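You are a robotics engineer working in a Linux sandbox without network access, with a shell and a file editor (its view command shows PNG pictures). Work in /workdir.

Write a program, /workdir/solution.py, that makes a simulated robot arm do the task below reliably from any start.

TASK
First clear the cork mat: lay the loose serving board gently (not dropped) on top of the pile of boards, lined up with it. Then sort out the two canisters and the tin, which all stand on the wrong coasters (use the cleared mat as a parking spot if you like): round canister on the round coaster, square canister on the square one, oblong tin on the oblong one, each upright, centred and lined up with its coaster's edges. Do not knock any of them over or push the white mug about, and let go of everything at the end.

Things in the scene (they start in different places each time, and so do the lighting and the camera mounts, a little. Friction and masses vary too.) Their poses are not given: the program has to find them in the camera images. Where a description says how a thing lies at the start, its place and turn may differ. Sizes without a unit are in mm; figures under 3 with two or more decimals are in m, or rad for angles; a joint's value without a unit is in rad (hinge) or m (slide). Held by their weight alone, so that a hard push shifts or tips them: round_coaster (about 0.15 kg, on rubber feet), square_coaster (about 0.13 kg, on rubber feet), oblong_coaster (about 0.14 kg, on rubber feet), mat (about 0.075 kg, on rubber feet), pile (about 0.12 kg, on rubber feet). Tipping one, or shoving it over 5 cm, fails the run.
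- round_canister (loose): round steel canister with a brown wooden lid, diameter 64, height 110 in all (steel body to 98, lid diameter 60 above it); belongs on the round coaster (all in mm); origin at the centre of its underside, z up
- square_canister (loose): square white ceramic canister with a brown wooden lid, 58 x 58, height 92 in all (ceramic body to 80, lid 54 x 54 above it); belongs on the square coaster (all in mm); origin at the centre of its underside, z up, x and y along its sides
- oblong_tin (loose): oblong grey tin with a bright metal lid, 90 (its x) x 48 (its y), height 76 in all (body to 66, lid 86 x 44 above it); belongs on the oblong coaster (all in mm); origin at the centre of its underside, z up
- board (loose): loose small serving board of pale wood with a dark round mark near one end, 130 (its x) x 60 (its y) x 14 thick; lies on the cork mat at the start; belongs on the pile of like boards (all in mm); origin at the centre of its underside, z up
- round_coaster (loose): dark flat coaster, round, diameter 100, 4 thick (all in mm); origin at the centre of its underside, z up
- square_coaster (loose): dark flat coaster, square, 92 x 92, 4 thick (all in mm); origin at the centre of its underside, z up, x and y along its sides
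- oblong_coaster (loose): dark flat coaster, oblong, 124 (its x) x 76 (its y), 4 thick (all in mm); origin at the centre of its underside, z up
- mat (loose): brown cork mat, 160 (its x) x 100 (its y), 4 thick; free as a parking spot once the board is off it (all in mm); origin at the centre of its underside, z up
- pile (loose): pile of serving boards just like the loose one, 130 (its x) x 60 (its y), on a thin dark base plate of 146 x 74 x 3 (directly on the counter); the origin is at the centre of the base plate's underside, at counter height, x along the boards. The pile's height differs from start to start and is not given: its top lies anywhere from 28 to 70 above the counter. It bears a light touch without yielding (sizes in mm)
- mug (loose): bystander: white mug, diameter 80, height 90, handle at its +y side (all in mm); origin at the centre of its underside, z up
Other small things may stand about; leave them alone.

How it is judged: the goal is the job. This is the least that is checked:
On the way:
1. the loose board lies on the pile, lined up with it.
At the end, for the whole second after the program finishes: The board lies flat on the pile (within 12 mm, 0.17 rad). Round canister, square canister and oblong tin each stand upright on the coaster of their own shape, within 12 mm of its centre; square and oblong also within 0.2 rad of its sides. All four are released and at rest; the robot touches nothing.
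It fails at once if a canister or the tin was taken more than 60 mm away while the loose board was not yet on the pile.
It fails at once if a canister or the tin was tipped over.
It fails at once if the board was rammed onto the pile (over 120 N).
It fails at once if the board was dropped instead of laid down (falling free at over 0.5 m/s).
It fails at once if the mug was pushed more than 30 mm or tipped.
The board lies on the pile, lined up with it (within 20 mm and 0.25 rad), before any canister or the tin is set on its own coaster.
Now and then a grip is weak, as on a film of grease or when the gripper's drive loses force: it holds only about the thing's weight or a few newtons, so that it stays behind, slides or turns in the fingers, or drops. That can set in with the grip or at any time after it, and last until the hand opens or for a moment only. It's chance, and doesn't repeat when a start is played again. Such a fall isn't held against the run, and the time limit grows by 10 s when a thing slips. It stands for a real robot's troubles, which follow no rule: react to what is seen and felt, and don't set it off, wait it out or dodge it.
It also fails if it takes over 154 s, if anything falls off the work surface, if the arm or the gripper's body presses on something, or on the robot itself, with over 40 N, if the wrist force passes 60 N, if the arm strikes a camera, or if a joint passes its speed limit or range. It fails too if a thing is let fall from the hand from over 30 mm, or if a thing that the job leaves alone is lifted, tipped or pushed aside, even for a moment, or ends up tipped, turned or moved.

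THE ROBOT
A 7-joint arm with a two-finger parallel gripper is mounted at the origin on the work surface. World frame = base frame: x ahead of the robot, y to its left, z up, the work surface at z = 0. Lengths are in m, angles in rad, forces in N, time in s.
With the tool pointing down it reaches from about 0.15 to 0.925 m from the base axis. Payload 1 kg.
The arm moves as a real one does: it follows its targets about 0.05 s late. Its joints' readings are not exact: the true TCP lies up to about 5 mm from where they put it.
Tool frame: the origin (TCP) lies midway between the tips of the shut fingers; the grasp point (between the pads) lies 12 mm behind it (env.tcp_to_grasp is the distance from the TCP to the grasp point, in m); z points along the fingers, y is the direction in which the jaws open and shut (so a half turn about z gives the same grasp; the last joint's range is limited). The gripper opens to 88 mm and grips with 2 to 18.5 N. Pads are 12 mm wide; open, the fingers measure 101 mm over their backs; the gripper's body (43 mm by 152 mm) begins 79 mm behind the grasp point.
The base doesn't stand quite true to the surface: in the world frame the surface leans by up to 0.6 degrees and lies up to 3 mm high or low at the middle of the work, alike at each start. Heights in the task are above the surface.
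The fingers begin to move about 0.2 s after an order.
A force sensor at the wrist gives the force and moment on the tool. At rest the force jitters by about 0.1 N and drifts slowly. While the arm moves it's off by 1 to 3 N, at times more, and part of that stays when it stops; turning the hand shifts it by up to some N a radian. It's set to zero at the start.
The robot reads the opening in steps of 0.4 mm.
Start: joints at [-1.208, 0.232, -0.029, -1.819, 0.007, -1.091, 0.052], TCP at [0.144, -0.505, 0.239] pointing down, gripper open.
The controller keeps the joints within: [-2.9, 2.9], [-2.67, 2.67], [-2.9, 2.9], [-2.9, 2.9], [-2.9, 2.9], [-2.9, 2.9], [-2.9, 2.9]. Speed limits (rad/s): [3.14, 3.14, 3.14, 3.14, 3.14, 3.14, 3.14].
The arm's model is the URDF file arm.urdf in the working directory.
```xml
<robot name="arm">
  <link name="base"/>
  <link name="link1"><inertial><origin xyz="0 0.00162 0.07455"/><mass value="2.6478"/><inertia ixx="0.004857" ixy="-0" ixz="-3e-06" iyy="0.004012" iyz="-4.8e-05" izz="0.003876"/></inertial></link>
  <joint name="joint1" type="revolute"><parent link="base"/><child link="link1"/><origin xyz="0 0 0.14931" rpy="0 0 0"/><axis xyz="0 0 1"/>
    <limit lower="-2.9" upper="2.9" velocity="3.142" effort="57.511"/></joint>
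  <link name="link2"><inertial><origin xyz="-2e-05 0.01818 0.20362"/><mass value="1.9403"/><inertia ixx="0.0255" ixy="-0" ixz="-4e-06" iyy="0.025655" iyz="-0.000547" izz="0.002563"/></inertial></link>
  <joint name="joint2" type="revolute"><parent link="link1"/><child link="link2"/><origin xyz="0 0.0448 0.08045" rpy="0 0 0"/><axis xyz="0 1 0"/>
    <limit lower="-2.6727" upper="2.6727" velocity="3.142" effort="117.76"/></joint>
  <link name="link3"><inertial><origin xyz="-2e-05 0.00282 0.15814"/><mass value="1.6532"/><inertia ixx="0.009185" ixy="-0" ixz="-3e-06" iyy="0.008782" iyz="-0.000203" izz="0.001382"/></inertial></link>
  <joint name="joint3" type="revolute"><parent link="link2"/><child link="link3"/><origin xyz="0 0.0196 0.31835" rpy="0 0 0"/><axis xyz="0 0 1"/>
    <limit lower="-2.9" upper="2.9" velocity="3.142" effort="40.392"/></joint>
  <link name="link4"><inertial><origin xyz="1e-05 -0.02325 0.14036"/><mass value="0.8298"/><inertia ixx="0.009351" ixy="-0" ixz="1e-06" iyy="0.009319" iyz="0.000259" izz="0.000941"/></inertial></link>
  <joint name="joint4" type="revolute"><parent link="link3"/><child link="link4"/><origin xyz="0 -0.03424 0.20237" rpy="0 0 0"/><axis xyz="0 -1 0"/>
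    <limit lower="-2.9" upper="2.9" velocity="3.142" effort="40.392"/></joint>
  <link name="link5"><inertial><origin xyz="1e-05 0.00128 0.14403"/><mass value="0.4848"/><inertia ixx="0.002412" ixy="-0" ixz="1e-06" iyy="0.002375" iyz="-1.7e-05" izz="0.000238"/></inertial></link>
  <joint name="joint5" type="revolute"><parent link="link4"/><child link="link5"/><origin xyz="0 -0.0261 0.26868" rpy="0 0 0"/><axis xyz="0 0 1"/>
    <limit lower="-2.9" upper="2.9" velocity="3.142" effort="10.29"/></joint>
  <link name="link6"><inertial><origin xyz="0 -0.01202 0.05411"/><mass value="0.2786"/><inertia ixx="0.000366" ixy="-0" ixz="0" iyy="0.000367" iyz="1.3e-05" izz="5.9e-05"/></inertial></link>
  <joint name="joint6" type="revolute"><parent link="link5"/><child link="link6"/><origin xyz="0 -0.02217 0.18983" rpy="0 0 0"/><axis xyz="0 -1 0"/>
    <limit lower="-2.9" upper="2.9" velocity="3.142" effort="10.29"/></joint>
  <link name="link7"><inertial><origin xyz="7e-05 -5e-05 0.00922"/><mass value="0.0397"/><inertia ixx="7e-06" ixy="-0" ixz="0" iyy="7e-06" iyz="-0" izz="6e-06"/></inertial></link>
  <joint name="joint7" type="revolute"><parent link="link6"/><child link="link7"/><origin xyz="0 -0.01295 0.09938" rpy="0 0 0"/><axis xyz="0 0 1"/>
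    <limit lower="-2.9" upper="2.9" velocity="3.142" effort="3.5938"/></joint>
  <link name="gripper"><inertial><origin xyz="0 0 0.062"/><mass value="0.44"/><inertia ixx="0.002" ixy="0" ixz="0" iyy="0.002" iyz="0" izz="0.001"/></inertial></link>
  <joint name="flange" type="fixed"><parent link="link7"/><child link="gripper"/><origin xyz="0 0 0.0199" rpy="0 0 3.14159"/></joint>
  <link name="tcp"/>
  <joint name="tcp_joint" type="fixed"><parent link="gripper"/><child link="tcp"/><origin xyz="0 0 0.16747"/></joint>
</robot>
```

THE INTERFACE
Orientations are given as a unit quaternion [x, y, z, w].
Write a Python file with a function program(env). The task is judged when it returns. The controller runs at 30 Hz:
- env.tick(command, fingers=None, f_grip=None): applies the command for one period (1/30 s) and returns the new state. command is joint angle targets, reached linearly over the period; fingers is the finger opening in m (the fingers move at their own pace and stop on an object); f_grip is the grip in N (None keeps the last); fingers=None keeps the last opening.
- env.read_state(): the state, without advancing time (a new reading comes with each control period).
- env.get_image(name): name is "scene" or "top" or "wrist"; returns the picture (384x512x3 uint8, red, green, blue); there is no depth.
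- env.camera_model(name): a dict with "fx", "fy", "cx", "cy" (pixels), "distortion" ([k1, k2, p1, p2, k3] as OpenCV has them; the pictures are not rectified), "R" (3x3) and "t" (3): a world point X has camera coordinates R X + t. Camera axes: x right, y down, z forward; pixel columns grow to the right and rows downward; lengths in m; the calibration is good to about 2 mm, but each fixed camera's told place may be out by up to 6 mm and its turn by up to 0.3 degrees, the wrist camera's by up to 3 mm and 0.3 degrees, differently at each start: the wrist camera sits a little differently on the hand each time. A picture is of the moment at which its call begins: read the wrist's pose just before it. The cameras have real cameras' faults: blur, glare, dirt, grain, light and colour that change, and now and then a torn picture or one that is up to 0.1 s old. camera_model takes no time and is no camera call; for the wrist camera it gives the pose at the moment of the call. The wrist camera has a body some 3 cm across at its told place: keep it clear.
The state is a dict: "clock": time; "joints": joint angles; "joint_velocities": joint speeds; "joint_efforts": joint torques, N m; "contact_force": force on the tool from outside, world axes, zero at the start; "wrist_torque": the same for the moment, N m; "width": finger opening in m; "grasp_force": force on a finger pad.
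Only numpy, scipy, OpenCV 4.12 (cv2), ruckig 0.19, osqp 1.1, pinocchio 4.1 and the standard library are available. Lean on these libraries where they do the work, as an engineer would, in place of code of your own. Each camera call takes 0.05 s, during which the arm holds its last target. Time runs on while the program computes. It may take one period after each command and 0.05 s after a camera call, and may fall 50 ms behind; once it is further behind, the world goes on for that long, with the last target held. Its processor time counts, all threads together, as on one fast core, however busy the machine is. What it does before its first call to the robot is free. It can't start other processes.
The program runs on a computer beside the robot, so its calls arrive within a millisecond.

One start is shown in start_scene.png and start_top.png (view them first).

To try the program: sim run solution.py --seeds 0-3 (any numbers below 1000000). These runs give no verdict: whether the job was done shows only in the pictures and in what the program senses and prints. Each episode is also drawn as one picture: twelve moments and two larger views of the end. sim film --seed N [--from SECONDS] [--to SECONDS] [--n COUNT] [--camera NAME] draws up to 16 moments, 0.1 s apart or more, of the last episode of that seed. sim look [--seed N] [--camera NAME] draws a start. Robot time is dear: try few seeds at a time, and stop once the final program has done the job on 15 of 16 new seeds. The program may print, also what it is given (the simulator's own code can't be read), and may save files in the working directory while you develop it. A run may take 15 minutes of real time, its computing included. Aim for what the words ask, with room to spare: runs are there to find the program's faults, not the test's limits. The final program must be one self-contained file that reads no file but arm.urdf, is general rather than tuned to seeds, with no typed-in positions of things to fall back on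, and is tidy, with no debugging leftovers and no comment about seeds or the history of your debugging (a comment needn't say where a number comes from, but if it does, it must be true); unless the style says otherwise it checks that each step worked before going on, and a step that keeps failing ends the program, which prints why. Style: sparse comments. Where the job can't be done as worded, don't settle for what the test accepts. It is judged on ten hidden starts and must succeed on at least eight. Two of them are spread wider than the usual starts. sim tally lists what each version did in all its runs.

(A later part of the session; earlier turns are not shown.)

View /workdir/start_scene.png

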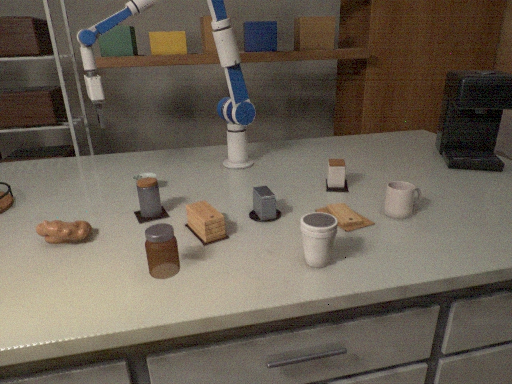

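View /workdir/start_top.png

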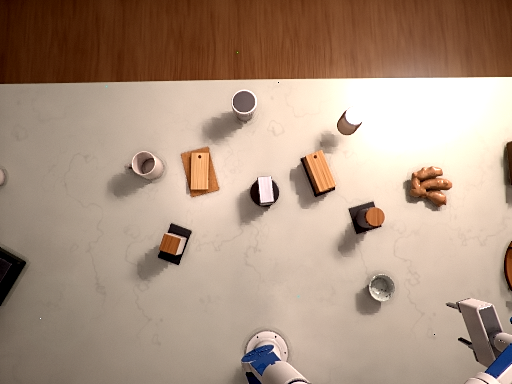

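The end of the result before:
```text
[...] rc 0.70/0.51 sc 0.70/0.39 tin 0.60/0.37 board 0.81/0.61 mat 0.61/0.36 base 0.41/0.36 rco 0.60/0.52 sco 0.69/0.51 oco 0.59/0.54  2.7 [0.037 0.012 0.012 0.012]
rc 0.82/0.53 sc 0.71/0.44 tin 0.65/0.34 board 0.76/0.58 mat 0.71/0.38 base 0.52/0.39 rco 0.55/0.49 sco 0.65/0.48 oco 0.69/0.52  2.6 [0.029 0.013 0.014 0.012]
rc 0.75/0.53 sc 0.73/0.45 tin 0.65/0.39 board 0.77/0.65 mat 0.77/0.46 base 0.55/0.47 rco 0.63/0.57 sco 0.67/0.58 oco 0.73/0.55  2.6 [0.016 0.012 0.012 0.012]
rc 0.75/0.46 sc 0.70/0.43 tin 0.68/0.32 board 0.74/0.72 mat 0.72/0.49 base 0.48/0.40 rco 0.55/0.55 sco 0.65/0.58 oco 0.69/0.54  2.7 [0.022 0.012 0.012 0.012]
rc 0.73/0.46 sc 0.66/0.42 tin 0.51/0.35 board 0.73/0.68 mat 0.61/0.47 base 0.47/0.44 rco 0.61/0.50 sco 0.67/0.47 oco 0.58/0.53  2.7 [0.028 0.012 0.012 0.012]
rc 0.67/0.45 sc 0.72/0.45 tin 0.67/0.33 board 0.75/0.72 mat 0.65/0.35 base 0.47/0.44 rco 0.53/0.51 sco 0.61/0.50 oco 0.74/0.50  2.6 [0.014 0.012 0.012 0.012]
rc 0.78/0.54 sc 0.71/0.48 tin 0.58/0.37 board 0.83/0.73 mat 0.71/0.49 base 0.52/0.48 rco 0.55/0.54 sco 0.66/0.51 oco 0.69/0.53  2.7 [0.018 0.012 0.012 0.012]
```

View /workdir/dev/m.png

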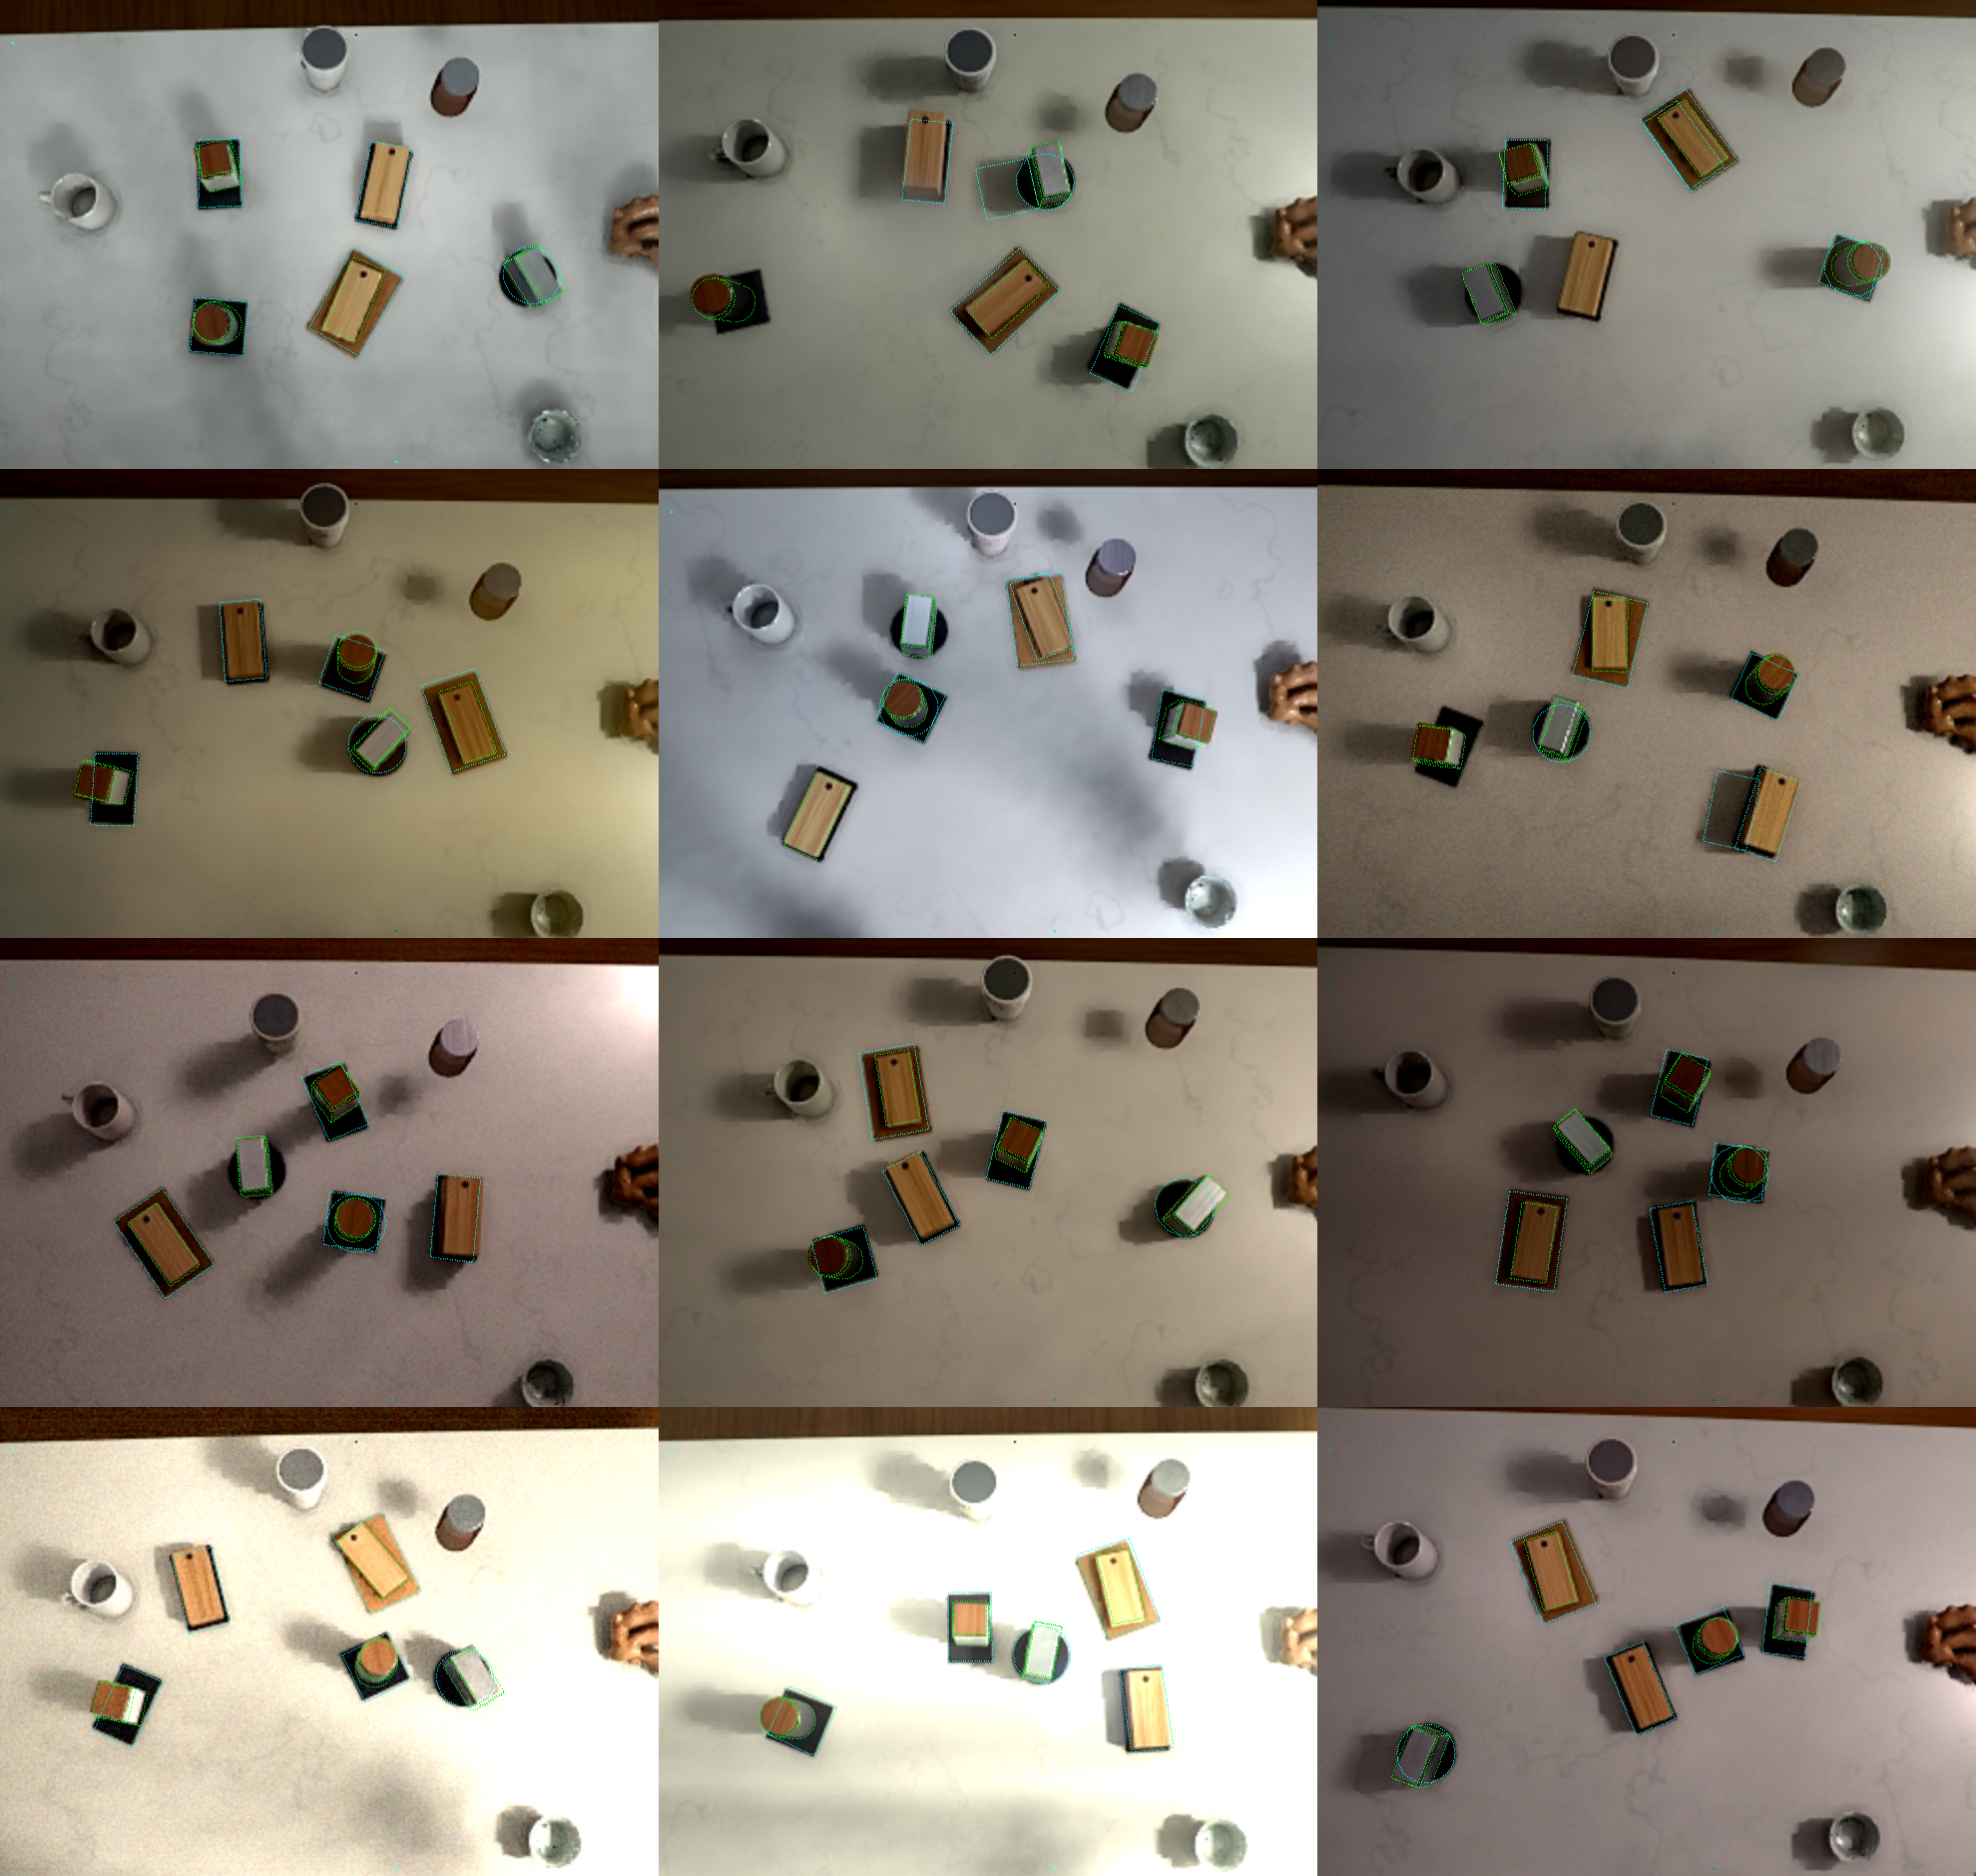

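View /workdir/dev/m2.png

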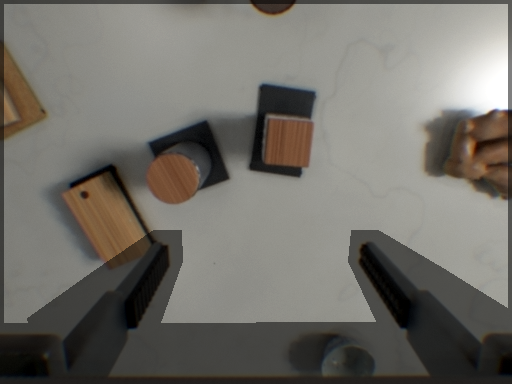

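```bash
cd /workdir; cat > dev/robot.py <<'E'
# ---------------------------------------------------------------- arm

PERIOD = 1 / 30
OPEN = 0.088
GRIP_FORCE = 18.5
TRAVEL_Z = 0.175
TURN_LIMIT = 2.6
FAST = (0.5, 1.3, 1.8)       # m/s, m/s^2, rad/s
GENTLE = (0.25, 0.6, 1.3)


class Failure(Exception):
    """The job can't go on."""


class Retry(Exception):
    """A step didn't work and may be tried again."""


class Arm:
    """Moves the downward-pointing tool; its pose is x, y, z, yaw."""

    def __init__(self, model, env):
        self.env = env
        self.model = model
        self.data = model.createData()
        self.frame = model.getFrameId("tcp")
        self.state = env.read_state()
        self.q = np.array(self.state["joints"])
        self.pose = self.measured()
        self.opening = OPEN

    def tool(self, q):
        pin.framesForwardKinematics(self.model, self.data, np.asarray(q))
        return self.data.oMf[self.frame].copy()

    def measured(self):
        tool = self.tool(self.state["joints"])
        return np.r_[tool.translation, np.arctan2(tool.rotation[1, 0], tool.rotation[0, 0])]

    def solve(self, pose):
        c, s = np.cos(pose[3]), np.sin(pose[3])
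        down = np.array([[c, s, 0], [s, -c, 0], [0, 0, -1]])
        q = self.q.copy()
        for _ in range(10):
            tool = self.tool(q)
            error = np.r_[pose[:3] - tool.translation, pin.log3(down @ tool.rotation.T)]
            if np.abs(error).max() < 1e-6:
                break
            jacobian = pin.computeFrameJacobian(self.model, self.data, q, self.frame, pin.LOCAL_WORLD_ALIGNED)
            q += np.linalg.solve(np.vstack([jacobian, np.eye(7)[2]]), np.r_[error, 0])
        if np.abs(error).max() > 1e-3 or np.any(np.abs(q) > self.model.upperPositionLimit - 0.02):
            raise Failure(f"the tool can't reach {np.round(pose, 3)}")
        return q

    def step(self, pose):
        start, goal = self.q, self.solve(pose)
        ticks = int(np.abs(goal - start).max() / (2.6 * PERIOD)) + 1
        for k in range(1, ticks + 1):
            self.state = self.env.tick(start + (goal - start) * k / ticks, self.opening, GRIP_FORCE)
        self.q, self.pose = goal, np.array(pose)

    def hold(self, seconds):
        """Stay put; returns the mean force meanwhile."""
        forces = []
        for _ in range(round(seconds / PERIOD)):
            self.step(self.pose)
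            forces.append(self.state["contact_force"])
        return np.mean(forces, 0)

    def follow(self, path, pace, stop=None):
        """Run along path(0..1). If stop() turns true, brake and return False."""
        speed, acceleration, turn_rate = pace
        steps = np.diff([path(s) for s in np.linspace(0, 1, 21)], axis=0) * 20
        length = max(np.linalg.norm(steps[:, :3], axis=1).max(), np.abs(steps[:, 3]).max() * speed / turn_rate, 1e-4)
        plan, trajectory = InputParameter(1), Trajectory(1)
        plan.target_position = [length]
        plan.max_velocity, plan.max_acceleration, plan.max_jerk = [speed], [acceleration], [8 * acceleration]
        Ruckig(1).calculate(plan, trajectory)
        for t in np.arange(PERIOD, trajectory.duration + PERIOD, PERIOD):
            (done,), (rate,), _ = trajectory.at_time(min(t, trajectory.duration))
            self.step(path(done / length))
            if stop and stop():
                while (rate := rate - 2.5 * PERIOD) > 0:
                    done = min(done + rate * PERIOD, length)
                    self.step(path(done / length))
                return False
        return True

    def move(self, goal, pace=FAST, stop=None):
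        start, goal = self.pose, np.array(goal)
        return self.follow(lambda s: start + s * (goal - start), pace, stop)

    def move_z(self, z, pace=FAST, stop=None):
        return self.move(np.r_[self.pose[:2], z, self.pose[3]], pace, stop)

    def travel(self, goal):
        """Rise to a safe height if need be, then go to goal round the base."""
        if self.pose[2] < TRAVEL_Z - 0.001:
            self.move_z(TRAVEL_Z)
        start, goal = self.pose, np.array(goal)

        def path(s):
            pose = start + s * (goal - start)
            radius = np.hypot(*pose[:2])
            least = min(0.3, np.hypot(*start[:2]), np.hypot(*goal[:2]))
            pose[:2] *= max(1, least / radius)
            return pose

        self.follow(path, FAST)

    def pressed(self, limit):
        """A test for whether the force has since changed by more than limit."""
        rest = np.array(self.state["contact_force"])
        return lambda: np.linalg.norm(self.state["contact_force"] - rest) > limit

    def touch_down(self, lowest, limit=2.5, speed=0.018):
        """Creep down until something bears the tool up; returns that height, or None."""
        recent = [self.hold(0.1)[2]] * 12
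        while self.pose[2] > lowest:
            self.step(self.pose - [0, 0, speed * PERIOD, 0])
            recent.append(self.state["contact_force"][2])
            if recent[-1] - min(recent[-24:]) > limit:
                height = self.measured()[2]
                self.step(np.r_[self.pose[:2], height + 0.0003, self.pose[3]])
                return height
        return None

    def set_fingers(self, opening):
        """Order an opening and wait for the fingers to come to rest."""
        self.opening = opening
        self.hold(0.3)
        widths = []
        while len(widths) < 4 or (np.ptp(widths[-4:]) > 0.0005 and len(widths) < 60):
            self.step(self.pose)
            widths.append(self.state["width"])
        return widths[-1]

    def view(self, name, frames=3):
        """The median of a few frames, which drops torn and stale ones."""
        self.state = self.env.read_state()
        camera = self.env.camera_model(name)
        images = [self.env.get_image(name) for _ in range(frames)]
        if frames == 3:
            a, b, c = images
            images[0] = np.maximum(np.minimum(a, b), np.minimum(np.maximum(a, b), c))
        return View(images[0], camera, hand_hulls(self.tool(self.state["joints"]), self.state["width"]))


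E
cat > dev/job.py <<'E'
# ---------------------------------------------------------------- the job

ATTEMPTS = 5


def around(xy, radius):
    return (xy[0] - radius, xy[0] + radius, xy[1] - radius, xy[1] + radius)


def stack(height_mm):
    return Thing("pile", [(146, 74, 0, 3), (130, 60, 3, height_mm)], np.pi, wood=1)


def misfit(thing, base):
    return np.hypot(*(thing.pose[:2] - base.pose[:2])), abs(wrap(thing.pose[3] - base.pose[3], thing.period))


def carried(tool, grip):
    """World pose of a thing held at grip, its pose relative to the tool's position and yaw."""
    offset = rotation(np.r_[tool, 0]) @ grip[:3]
    return np.r_[tool[:3] + offset, tool[3] + grip[3], grip[4]]


def grip_of(tool, pose):
    return np.r_[to_local(np.r_[tool, 0], pose[:3]), pose[3] - tool[3], pose[4]]


class Job:
    def __init__(self, arm):
        self.arm = arm
        self.board = Thing("board", [(130, 60, 0, 14)], np.pi, wood=1)
        self.mat = Thing("mat", [(160, 100, 0, 4)], np.pi, wood=1, dark=True)
        self.pile = None
        self.containers = [
            Thing("square canister", [(58, 58, 0, 80), (54, 54, 80, 92)], np.pi / 2, wood=1),
            Thing("round canister", [(64, 64, 0, 98), (60, 60, 98, 110)], 0, wood=1),
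            Thing("tin", [(90, 48, 0, 66), (86, 44, 66, 76)], np.pi, wood=-1)]
        self.coasters = [
            Thing("square coaster", [(92, 92, 0, 4)], np.pi / 2, dark=True),
            Thing("round coaster", [(100, 100, 0, 4)], 0, dark=True),
            Thing("oblong coaster", [(124, 76, 0, 4)], np.pi, dark=True)]

    def say(self, text):
        print(f"{self.arm.state['clock']:6.1f} s  {text}")

    def solids(self, *but):
        things = self.containers + [self.pile, self.board]
        return [t for t in things if t and t.pose is not None and t not in but]

    # ---- finding things

    def survey(self):
        views = [self.arm.view("top")]
        for x, y in ((0.55, -0.25), (0.6, 0), (0.55, 0.25)):
            self.arm.travel([x, y, 0.36, 0])
            self.arm.hold(0.2)
            views.append(self.arm.view("wrist"))
        self.find_all(views)

    def find(self, thing, views, area, z, others=()):
        score, pose = search(thing, views, area, z, others)
        if score < 0.35:
            raise Failure(f"can't find the {thing.name}")
        thing.pose = pose
        self.say(f"{thing.name} {score:.2f} {pose}")

    def find_all(self, views):
        self.find(self.mat, views, WORK_AREA, 0)
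        self.find(self.board, views, around(self.mat.pose, 0.04), FLAT)
        self.pile = stack(49)
        self.find(self.pile, views, WORK_AREA, 0, [self.mat])
        area = around(self.pile.pose, 0.03)
        self.pile = max(map(stack, range(28, 71, 6)), key=lambda pile: search(pile, views, area, 0)[0])
        self.find(self.pile, views, area, 0)
        self.say(self.pile.height)
        for thing in self.containers:
            self.find(thing, views, WORK_AREA, FLAT, self.solids() + [self.mat])
        # Each container stands on a coaster, though not on its own.
        matches = {(i, j): search(self.coasters[i], views, around(self.containers[j].pose, 0.035), 0)
                   for i, j in itertools.permutations(range(3), 2)}
        shift = max((1, 2), key=lambda k: sum(matches[i, (i + k) % 3][0] for i in range(3)))
        self.say([[round(matches[i, (i + k) % 3][0], 2) for i in range(3)] for k in (1, 2)])
        for i, coaster in enumerate(self.coasters):
            coaster.pose = matches[i, (i + shift) % 3][1]

    def look_at(self, xy, yaw):
        """A wrist picture from nearly straight above a spot."""
        self.arm.travel([*(xy - 0.045 * np.array([np.cos(yaw), np.sin(yaw)])), TRAVEL_Z, yaw])
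        self.arm.hold(0.2)
        return self.arm.view("wrist")

    def measure(self, thing, view):
        others = self.solids(thing)
        if thing is self.pile:
            others = self.solids(thing, self.board)
        found, start = search(thing, [view], around(thing.pose, 0.021), thing.pose[2], cell=0.002)
        start[3] = thing.pose[3] + wrap(start[3] - thing.pose[3], thing.period)
        score, pose = fit(thing, start, [view], (0.004, 0.004, 0.008, 0.05, 0), others)
        self.say(f"  measured {thing.name} {found:.2f} {score:.2f} {pose} moved {(pose - thing.pose)[:4] * 1e3}")
        thing.pose = pose

    # ---- moving things

    def clearance(self, xy, yaw, z, others):
        """Least gap between the open hand and other things."""
        across = np.array([-np.sin(yaw), np.cos(yaw)])
        gap = 1
        for half_length, half_width, bottom in ((0.045, 0.008, z), (0.058, 0.022, z + 0.085)):
            line = xy + np.linspace(-half_length, half_length, 7)[:, None] * across
            gap = min([gap] + [t.distance(line).min() - half_width for t in others if t.top > bottom])
        return gap

    def plan_yaws(self, thing, base, depth):
        """Tool yaws for the pick and the place."""
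        others = self.solids(thing, base)
        turns = np.arange(-2 * np.pi, 2 * np.pi + 0.01, thing.period or np.pi / 6)
        source, target = np.arctan2(*thing.pose[1::-1]), np.arctan2(*base.pose[1::-1])

        def costs(yaws, place, bearing, z):
            return {y: 0.5 * abs(y - bearing) + 200 * max(0, 0.025 - self.clearance(place, y, z, others))
                    for y in yaws if abs(y - bearing) < TURN_LIMIT}

        picks = costs(wrap(thing.pose[3]) + turns, thing.pose[:2], source, thing.top - depth)
        places = costs(wrap(base.pose[3]) + turns, base.pose[:2], target, base.top + thing.height - depth)
        return min(itertools.product(picks, places), key=lambda p: picks[p[0]] + places[p[1]] + 2 * abs(p[0] - p[1]))

    def in_hand(self, thing, grip):
        view = self.arm.view("wrist")
        tool = self.arm.measured()
        score, pose = fit(thing, carried(tool, grip), [view], (0.006, 0.004, 0.012, 0.05, 0))
        seen = grip_of(tool, pose)
        self.say(f"  in hand {score:.2f} {seen * 1e3} expected {grip * 1e3} w {self.arm.state['width']:.4f} f {self.arm.state['grasp_force']:.1f}")
        return seen

    def transfer(self, thing, base):
        arm = self.arm
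        self.say(f"{thing.name} to {base.name}")
        depth = 0.012 if thing is self.board else 0.055
        pick_yaw, place_yaw = self.plan_yaws(thing, base, depth)
        self.measure(base, self.look_at(base.pose[:2], place_yaw))
        self.measure(thing, self.look_at(thing.pose[:2], pick_yaw))
        pick_yaw += wrap(thing.pose[3] - pick_yaw, thing.period)
        place_yaw += wrap(base.pose[3] - place_yaw, thing.period)
        arm.move([*thing.pose[:2], thing.top + 0.04, pick_yaw] if thing.top > 0.1 else [*thing.pose[:2], 0.15, pick_yaw])
        if thing is self.board:
            arm.move_z(thing.pose[2] + 0.012, FAST, arm.pressed(8))
            floor = arm.touch_down(thing.pose[2] - 0.015)
            self.say(f"  floor {floor} vs {thing.pose[2]}")
            arm.move_z(floor + 0.002)
        else:
            arm.move_z(thing.top - depth, GENTLE, arm.pressed(8))
        width = arm.set_fingers(0)
        grip = grip_of(arm.measured(), thing.pose)
        grip[3] = 0
        self.in_hand(thing, grip)
        lost = lambda: arm.state["width"] < width - 0.008
        arm.move_z(0.14 - grip[2], GENTLE)
        self.in_hand(thing, grip)
        arm.move([*base.pose[:2], arm.pose[2], place_yaw], GENTLE)
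        arm.hold(0.1)
        self.in_hand(thing, grip)
        arm.move_z(base.top - grip[2] + 0.012, GENTLE, arm.pressed(5))
        floor = arm.touch_down(base.top - grip[2] - 0.02)
        self.say(f"  floor {floor} vs {base.top - grip[2]}")
        arm.set_fingers(OPEN)
        thing.pose = np.r_[base.pose[:2], base.top, place_yaw, 0]
        view = self.look_at(base.pose[:2], place_yaw)
        self.measure(thing, view)

    def run(self):
        self.survey()
        self.transfer(self.board, self.pile)
        self.transfer(self.containers[0], self.mat)
        for _ in range(3):
            for thing, coaster in zip(self.containers, self.coasters):
                if all(misfit(t, coaster)[0] > 0.07 for t in self.containers):
                    self.transfer(thing, coaster)


def program(env):
    np.set_printoptions(precision=3, suppress=True)
    job = Job(Arm(pin.buildModelFromUrdf("arm.urdf"), env))
    try:
        job.run()
    except Failure as why:
        job.say(f"stopped: {why}")
E
cat > dev/logger.py <<'E'


_program = program
def program(env):
    import pickle, time
    L = dict(ticks=[], images=[], fits=[], text=[])
    class E:
        tcp_to_grasp = env.tcp_to_grasp
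        def read_state(s): return env.read_state()
        def camera_model(s, n): return env.camera_model(n)
        def get_image(s, n): return env.get_image(n)
        def tick(s, q, f=None, g=None):
            st = env.tick(q, f, g); L['ticks'].append((q, f, st)); return st
    global fit
    _fit, _view = fit, Arm.view
    def view(self, name, *a, **k):
        v = _view(self, name, *a, **k); v.idx = len(L['images']); L['images'].append((name, v.camera, v.image, self.state)); return v
    def fit(thing, pose, views, *a, **k):
        r = _fit(thing, pose, views, *a, **k); L['fits'].append((thing.name, [tuple(l) for l in thing.layers], thing.period, views[0].idx, pose, r, a[0])); return r
    Arm.view = view
    try: _program(E())
    finally:
        n = f'dev/logs/{time.time_ns() % 10**12 // 10**3}.pkl'; print('log', n); pickle.dump(L, open(n, 'wb'))
E
mkdir -p dev/logs; cat > dev/mk.sh <<'E'
cat dev/vision.py dev/robot.py dev/job.py > solution.py; cat solution.py dev/logger.py > dev/logged.py
E
sh dev/mk.sh; time sim run dev/logged.py --seeds 0-1
```

```text
seed 0: ran (73.15 s, 1.48 s of it while the program computed)
  peaks (forces smoothed over 0.04 s; joint_speed as a share of its limit): {'wrist_N': 9.25, 'joint_speed': 0.64}
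  printed:
       4.6 s  mat 0.73 [ 0.441 -0.05   0.     2.304  0.   ]
       4.6 s  board 0.79 [ 0.443 -0.051  0.004  2.304  0.   ]
       4.6 s  pile 0.61 [0.687 0.085 0.    3.037 0.   ]
       4.6 s  pile 0.70 [0.684 0.088 0.    3.037 0.   ]
       4.6 s  0.07
       4.6 s  square canister 0.63 [ 0.363 -0.251  0.004  1.152  0.   ]
       4.6 s  round canister 0.70 [0.441 0.406 0.004 0.    0.   ]
       4.6 s  tin 0.58 [ 0.648 -0.128  0.004  0.209  0.   ]
       4.6 s  [[np.float32(0.6), np.float32(0.53), np.float32(0.63)], [np.float32(0.46), np.float32(0.42), np.float32(0.5)]]
       4.6 s  board to pile
       7.5 s    measured pile 0.52 0.73 [ 0.683  0.086 -0.001  3.079  0.   ] moved [-1.  -2.5 -1.  42.5]
       8.9 s    measured board 0.59 0.82 [ 0.444 -0.05   0.006  2.274  0.   ] moved [  0.5   1.    2.4 -30. ]
      11.2 s    floor 0.007383360259190813 vs 0.0064
      11.9 s    in hand 0.77 [  0.194   0.15  -15.114   0.      0.   ] expected [ 0.324  0.302 -2.714  0.     0.   ] w 0.0596 f 18.5
      13.1 s    in hand 0.73 [  0.171   0.432 -14.314  -5.      0.   ] expected [ 0.324  0.302 -2.714  0.     0.   ] w 0.0596 f 18.5
      15.1 s    in hand 0.72 [ -0.595  -1.056  -5.714 -10.      0.   ] expected [ 0.324  0.302 -2.714  0.     0.   ] w 0.0596 f 18.5
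      16.7 s    floor 0.07471540502902857 vs 0.07171386224899672
      18.7 s    measured board 0.56 0.74 [ 0.683  0.086  0.07  -0.06   0.   ] moved [-0.3  0.   0.6  2.5]
      18.7 s  square canister to mat
      20.1 s    measured mat 0.43 0.76 [ 0.441 -0.048  0.007  2.336  0.   ] moved [-0.5  2.2  7.4 32.5]
      21.4 s    measured square canister 0.59 0.82 [ 0.362 -0.252  0.005  1.229  0.   ] moved [-1.3  -1.1   1.   77.22]
      23.7 s    in hand 0.68 [ -1.57   -1.759 -48.308   0.      0.   ] expected [ -0.021  -0.147 -36.908   0.      0.   ] w 0.0580 f 18.5
      24.9 s    in hand 0.56 [ -2.899  -3.087 -51.708   0.      0.   ] expected [ -0.021  -0.147 -36.908   0.      0.   ] w 0.0580 f 18.5
      26.6 s    in hand 0.56 [ -2.449  -2.667 -50.508   7.5     0.   ] expected [ -0.021  -0.147 -36.908   0.      0.   ] w 0.0580 f 18.5
      29.0 s    floor 0.04206249104510579 vs 0.04830763762985295
      31.1 s    measured square canister 0.50 0.62 [ 0.437 -0.054  0.01  -0.805  0.   ] moved [-3.5 -6.  -1.4  0. ]
      31.1 s  tin to oblong coaster
      32.5 s    measured oblong coaster 0.59 0.88 [ 0.362 -0.25   0.003  2.66   0.   ] moved [ 1.   0.   3.  42.5]
      34.0 s    measured tin 0.55 0.75 [ 0.646 -0.127  0.004  0.184  0.   ] moved [ -2.3   1.2   0.4 -25. ]
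      36.3 s    in hand 0.69 [ -0.564  -0.501 -27.202  22.5     0.   ] expected [  0.     -0.199 -20.802   0.      0.   ] w 0.0480 f 18.5
      37.6 s    in hand 0.70 [ -0.564  -0.501 -27.602  17.5     0.   ] expected [  0.     -0.199 -20.802   0.      0.   ] w 0.0480 f 18.5
      39.6 s    in hand 0.54 [ -0.014  -1.899 -17.002  17.5     0.   ] expected [  0.     -0.199 -20.802   0.      0.   ] w 0.0480 f 18.5
      41.9 s    floor 0.02274957104059916 vs 0.027801536441059656
      44.2 s    measured tin 0.57 0.84 [ 0.363 -0.252  0.009 -0.474  0.   ] moved [ 0.8 -2.   2.2  7.5]
      44.2 s  round canister to round coaster
      45.6 s    measured round coaster 0.62 0.87 [ 0.647 -0.123  0.005  0.     0.   ] moved [ 1.3 -2.   5.2  0. ]
      47.7 s    measured round canister 0.62 0.79 [0.44  0.409 0.007 0.    0.   ] moved [-1.   3.3  2.6  0. ]
      49.8 s    in hand 0.57 [ -0.153  -1.609 -51.614   0.      0.   ] expected [  0.047  -0.109 -54.814   0.      0.   ] w 0.0636 f 18.5
      51.0 s    in hand 0.63 [ -0.953  -1.809 -63.814   0.      0.   ] expected [  0.047  -0.109 -54.814   0.      0.   ] w 0.0636 f 18.5
      54.1 s    in hand 0.68 [ -0.153  -1.809 -52.214   0.      0.   ] expected [  0.047  -0.109 -54.814   0.      0.   ] w 0.0636 f 18.5
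      56.2 s    floor 0.06409671100459813 vs 0.06401374625083642
      58.2 s    measured round canister 0.63 0.80 [ 0.647 -0.123  0.008  0.     0.   ] moved [-0.2 -0.5 -1.4  0. ]
      58.2 s  square canister to square coaster
      60.2 s    measured square coaster 0.60 0.87 [ 0.436  0.404 -0.     0.247  0.   ] moved [-0.2 -0.5 -0.4 37.5]
      62.0 s    measured square canister 0.47 0.57 [ 0.44  -0.053  0.015 -0.793  0.   ] moved [ 2.5  0.5  4.6 12.5]
      64.2 s    in hand 0.65 [  0.798  -1.31  -45.277 -42.5     0.   ] expected [  0.082  -0.184 -36.877   0.      0.   ] w 0.0580 f 18.5
      65.4 s    in hand 0.58 [  0.804  -1.875 -50.277 -20.      0.   ] expected [  0.082  -0.184 -36.877   0.      0.   ] w 0.0580 f 18.5
      68.1 s    in hand 0.63 [ -0.357  -1.105 -54.277  -7.5     0.   ] expected [  0.082  -0.184 -36.877   0.      0.   ] w 0.0580 f 18.5
      69.6 s    floor 0.051638127014793506 vs 0.04047746826128596
      71.7 s    measured square canister 0.59 0.81 [0.439 0.404 0.016 0.247 0.   ] moved [ 3.3  0.7 12.6 -0. ]
    log dev/logs/410409358.pkl
seed 1: ran (74.77 s, 1.3 s of it while the program computed)
  peaks (forces smoothed over 0.04 s; joint_speed as a share of its limit): {'wrist_N': 7.87, 'joint_speed': 0.42}
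  printed:
       4.6 s  mat 0.72 [ 0.435 -0.053  0.     2.618  0.   ]
       4.6 s  board 0.83 [ 0.437 -0.048  0.004  2.723  0.   ]
       4.6 s  pile 0.72 [ 0.639 -0.11   0.     2.932  0.   ]
       4.6 s  pile 0.72 [ 0.639 -0.11   0.     2.932  0.   ]
       4.6 s  0.046
       4.6 s  square canister 0.70 [0.669 0.181 0.004 0.209 0.   ]
       4.6 s  round canister 0.72 [0.399 0.178 0.004 0.    0.   ]
       4.6 s  tin 0.56 [ 0.468 -0.353  0.004  0.419  0.   ]
       4.6 s  [[np.float32(0.71), np.float32(0.62), np.float32(0.67)], [np.float32(0.51), np.float32(0.42), np.float32(0.41)]]
       4.6 s  board to pile
       7.6 s    measured pile 0.59 0.82 [ 0.645 -0.112  0.004  2.915  0.   ] moved [  5.7  -1.8   4.4 -17.5]
       8.9 s    measured board 0.65 0.88 [ 0.44  -0.049  0.006  2.728  0.   ] moved [ 3.3 -1.5  1.6  5. ]
      11.2 s    floor 0.007070454870489906 vs 0.0056
      11.9 s    in hand 0.80 [ 0.807  1.344 -2.591 -5.     0.   ] expected [ 0.436  0.198 -3.191  0.     0.   ] w 0.0596 f 18.5
      13.2 s    in hand 0.72 [-0.352  1.49  -3.591 -5.     0.   ] expected [ 0.436  0.198 -3.191  0.     0.   ] w 0.0596 f 18.5
      14.8 s    in hand 0.79 [ 0.849  1.525 -3.191  0.     0.   ] expected [ 0.436  0.198 -3.191  0.     0.   ] w 0.0596 f 18.5
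      16.6 s    floor 0.05440617353798957 vs 0.053591227804166246
      18.7 s    measured board 0.59 0.78 [ 0.646 -0.11   0.048 -0.229  0.   ] moved [ 1.   1.5 -2.6 -2.5]
      18.7 s  square canister to mat
      20.0 s    measured mat 0.51 0.80 [ 0.438 -0.054  0.001  2.593  0.   ] moved [  3.3  -1.2   1.2 -25. ]
      21.5 s    measured square canister 0.59 0.84 [0.67  0.178 0.009 0.234 0.   ] moved [ 0.7 -3.   4.8 25. ]
      23.7 s    in hand 0.65 [ -3.505   2.121 -39.705 -37.5     0.   ] expected [  0.107   0.025 -36.705   0.      0.   ] w 0.0580 f 18.5
      24.9 s    in hand 0.60 [ -4.316   0.876 -41.105  -7.5     0.   ] expected [  0.107   0.025 -36.705   0.      0.   ] w 0.0580 f 18.5
      27.1 s    in hand 0.54 [ -3.913   0.848 -47.305  -7.5     0.   ] expected [  0.107   0.025 -36.705   0.      0.   ] w 0.0580 f 18.5
      29.1 s    floor 0.0434639274776302 vs 0.04190540471929337
      31.2 s    measured square canister 0.42 0.64 [ 0.439 -0.052  0.001 -0.558  0.   ] moved [ 0.3   2.   -3.8  -9.72]
      31.2 s  tin to oblong coaster
      32.7 s    measured oblong coaster 0.56 0.89 [0.671 0.183 0.004 0.055 0.   ] moved [ 1.   0.5  3.6 55. ]
      34.7 s    measured tin 0.49 0.71 [ 0.471 -0.356 -0.001  0.474  0.   ] moved [ 3.2 -3.  -5.  55. ]
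      37.1 s    in hand 0.64 [ -4.449  -3.4   -35.252  -5.      0.   ] expected [ -0.21    0.045 -20.852   0.      0.   ] w 0.0480 f 18.5
      38.4 s    in hand 0.61 [ -0.81    2.823 -20.052   0.      0.   ] expected [ -0.21    0.045 -20.852   0.      0.   ] w 0.0480 f 18.5
      41.5 s    in hand 0.62 [ -1.924   1.642 -14.052  -5.      0.   ] expected [ -0.21    0.045 -20.852   0.      0.   ] w 0.0480 f 18.5
      44.0 s    floor 0.02054489519873523 vs 0.028452453114440893
      46.2 s    measured tin 0.58 0.79 [0.671 0.183 0.002 0.055 0.   ] moved [-0.5   0.8  -6.   -0.28]
      46.2 s  round canister to round coaster
      48.2 s    measured round coaster 0.63 0.89 [ 0.475 -0.359  0.004  0.     0.   ] moved [-0.3 -1.2  3.6  0. ]
      50.1 s    measured round canister 0.62 0.79 [0.401 0.18  0.007 0.    0.   ] moved [2.  2.  2.6 0. ]
      52.3 s    in hand 0.75 [ -0.078   1.403 -51.989   0.      0.   ] expected [  0.139   0.027 -54.789   0.      0.   ] w 0.0636 f 18.5
      53.5 s    in hand 0.68 [ -0.69    1.858 -55.389   0.      0.   ] expected [  0.139   0.027 -54.789   0.      0.   ] w 0.0636 f 18.5
      56.5 s    in hand 0.72 [ -0.178   1.576 -54.189   0.      0.   ] expected [  0.139   0.027 -54.789   0.      0.   ] w 0.0636 f 18.5
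      58.5 s    floor 0.06390513044392473 vs 0.062388507802581206
      60.5 s    measured round canister 0.64 0.82 [ 0.477 -0.357  0.01  -0.524  0.   ] moved [2.  1.8 2.  0. ]
      60.5 s  square canister to square coaster
      62.4 s    measured square coaster 0.62 0.89 [ 0.4    0.183 -0.     1.496  0.   ] moved [ 3.   0.5 -0.2 30. ]
      63.8 s    measured square canister 0.44 0.65 [ 0.439 -0.052  0.002 -0.566  0.   ] moved [ 0.3 -0.1  1.  -7.5]
      66.0 s    in hand 0.69 [ -1.532   1.065 -34.479  -5.      0.   ] expected [  0.055   0.059 -36.879   0.      0.   ] w 0.0580 f 18.5
      67.2 s    in hand 0.55 [ -3.252   1.154 -38.279   0.      0.   ] expected [  0.055   0.059 -36.879   0.      0.   ] w 0.0580 f 18.5
      69.0 s    in hand 0.61 [ -2.385   1.885 -41.079   7.5     0.   ] expected [  0.055   0.059 -36.879   0.      0.   ] w 0.0580 f 18.5
      71.2 s    floor 0.038584660636608537 vs 0.040678743129489894
      73.3 s    measured square canister 0.59 0.85 [ 0.402  0.185  0.011 -0.075  0.   ] moved [2.  2.2 7.2 0. ]
    log dev/logs/411598885.pkl
seed 0 drawn, picture: /workdir/pics/film_15_0.png
seed 1 drawn, picture: /workdir/pics/film_15_1.png
2 run

real	1m1.714s
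user	0m0.019s
sys	0m0.010s
```

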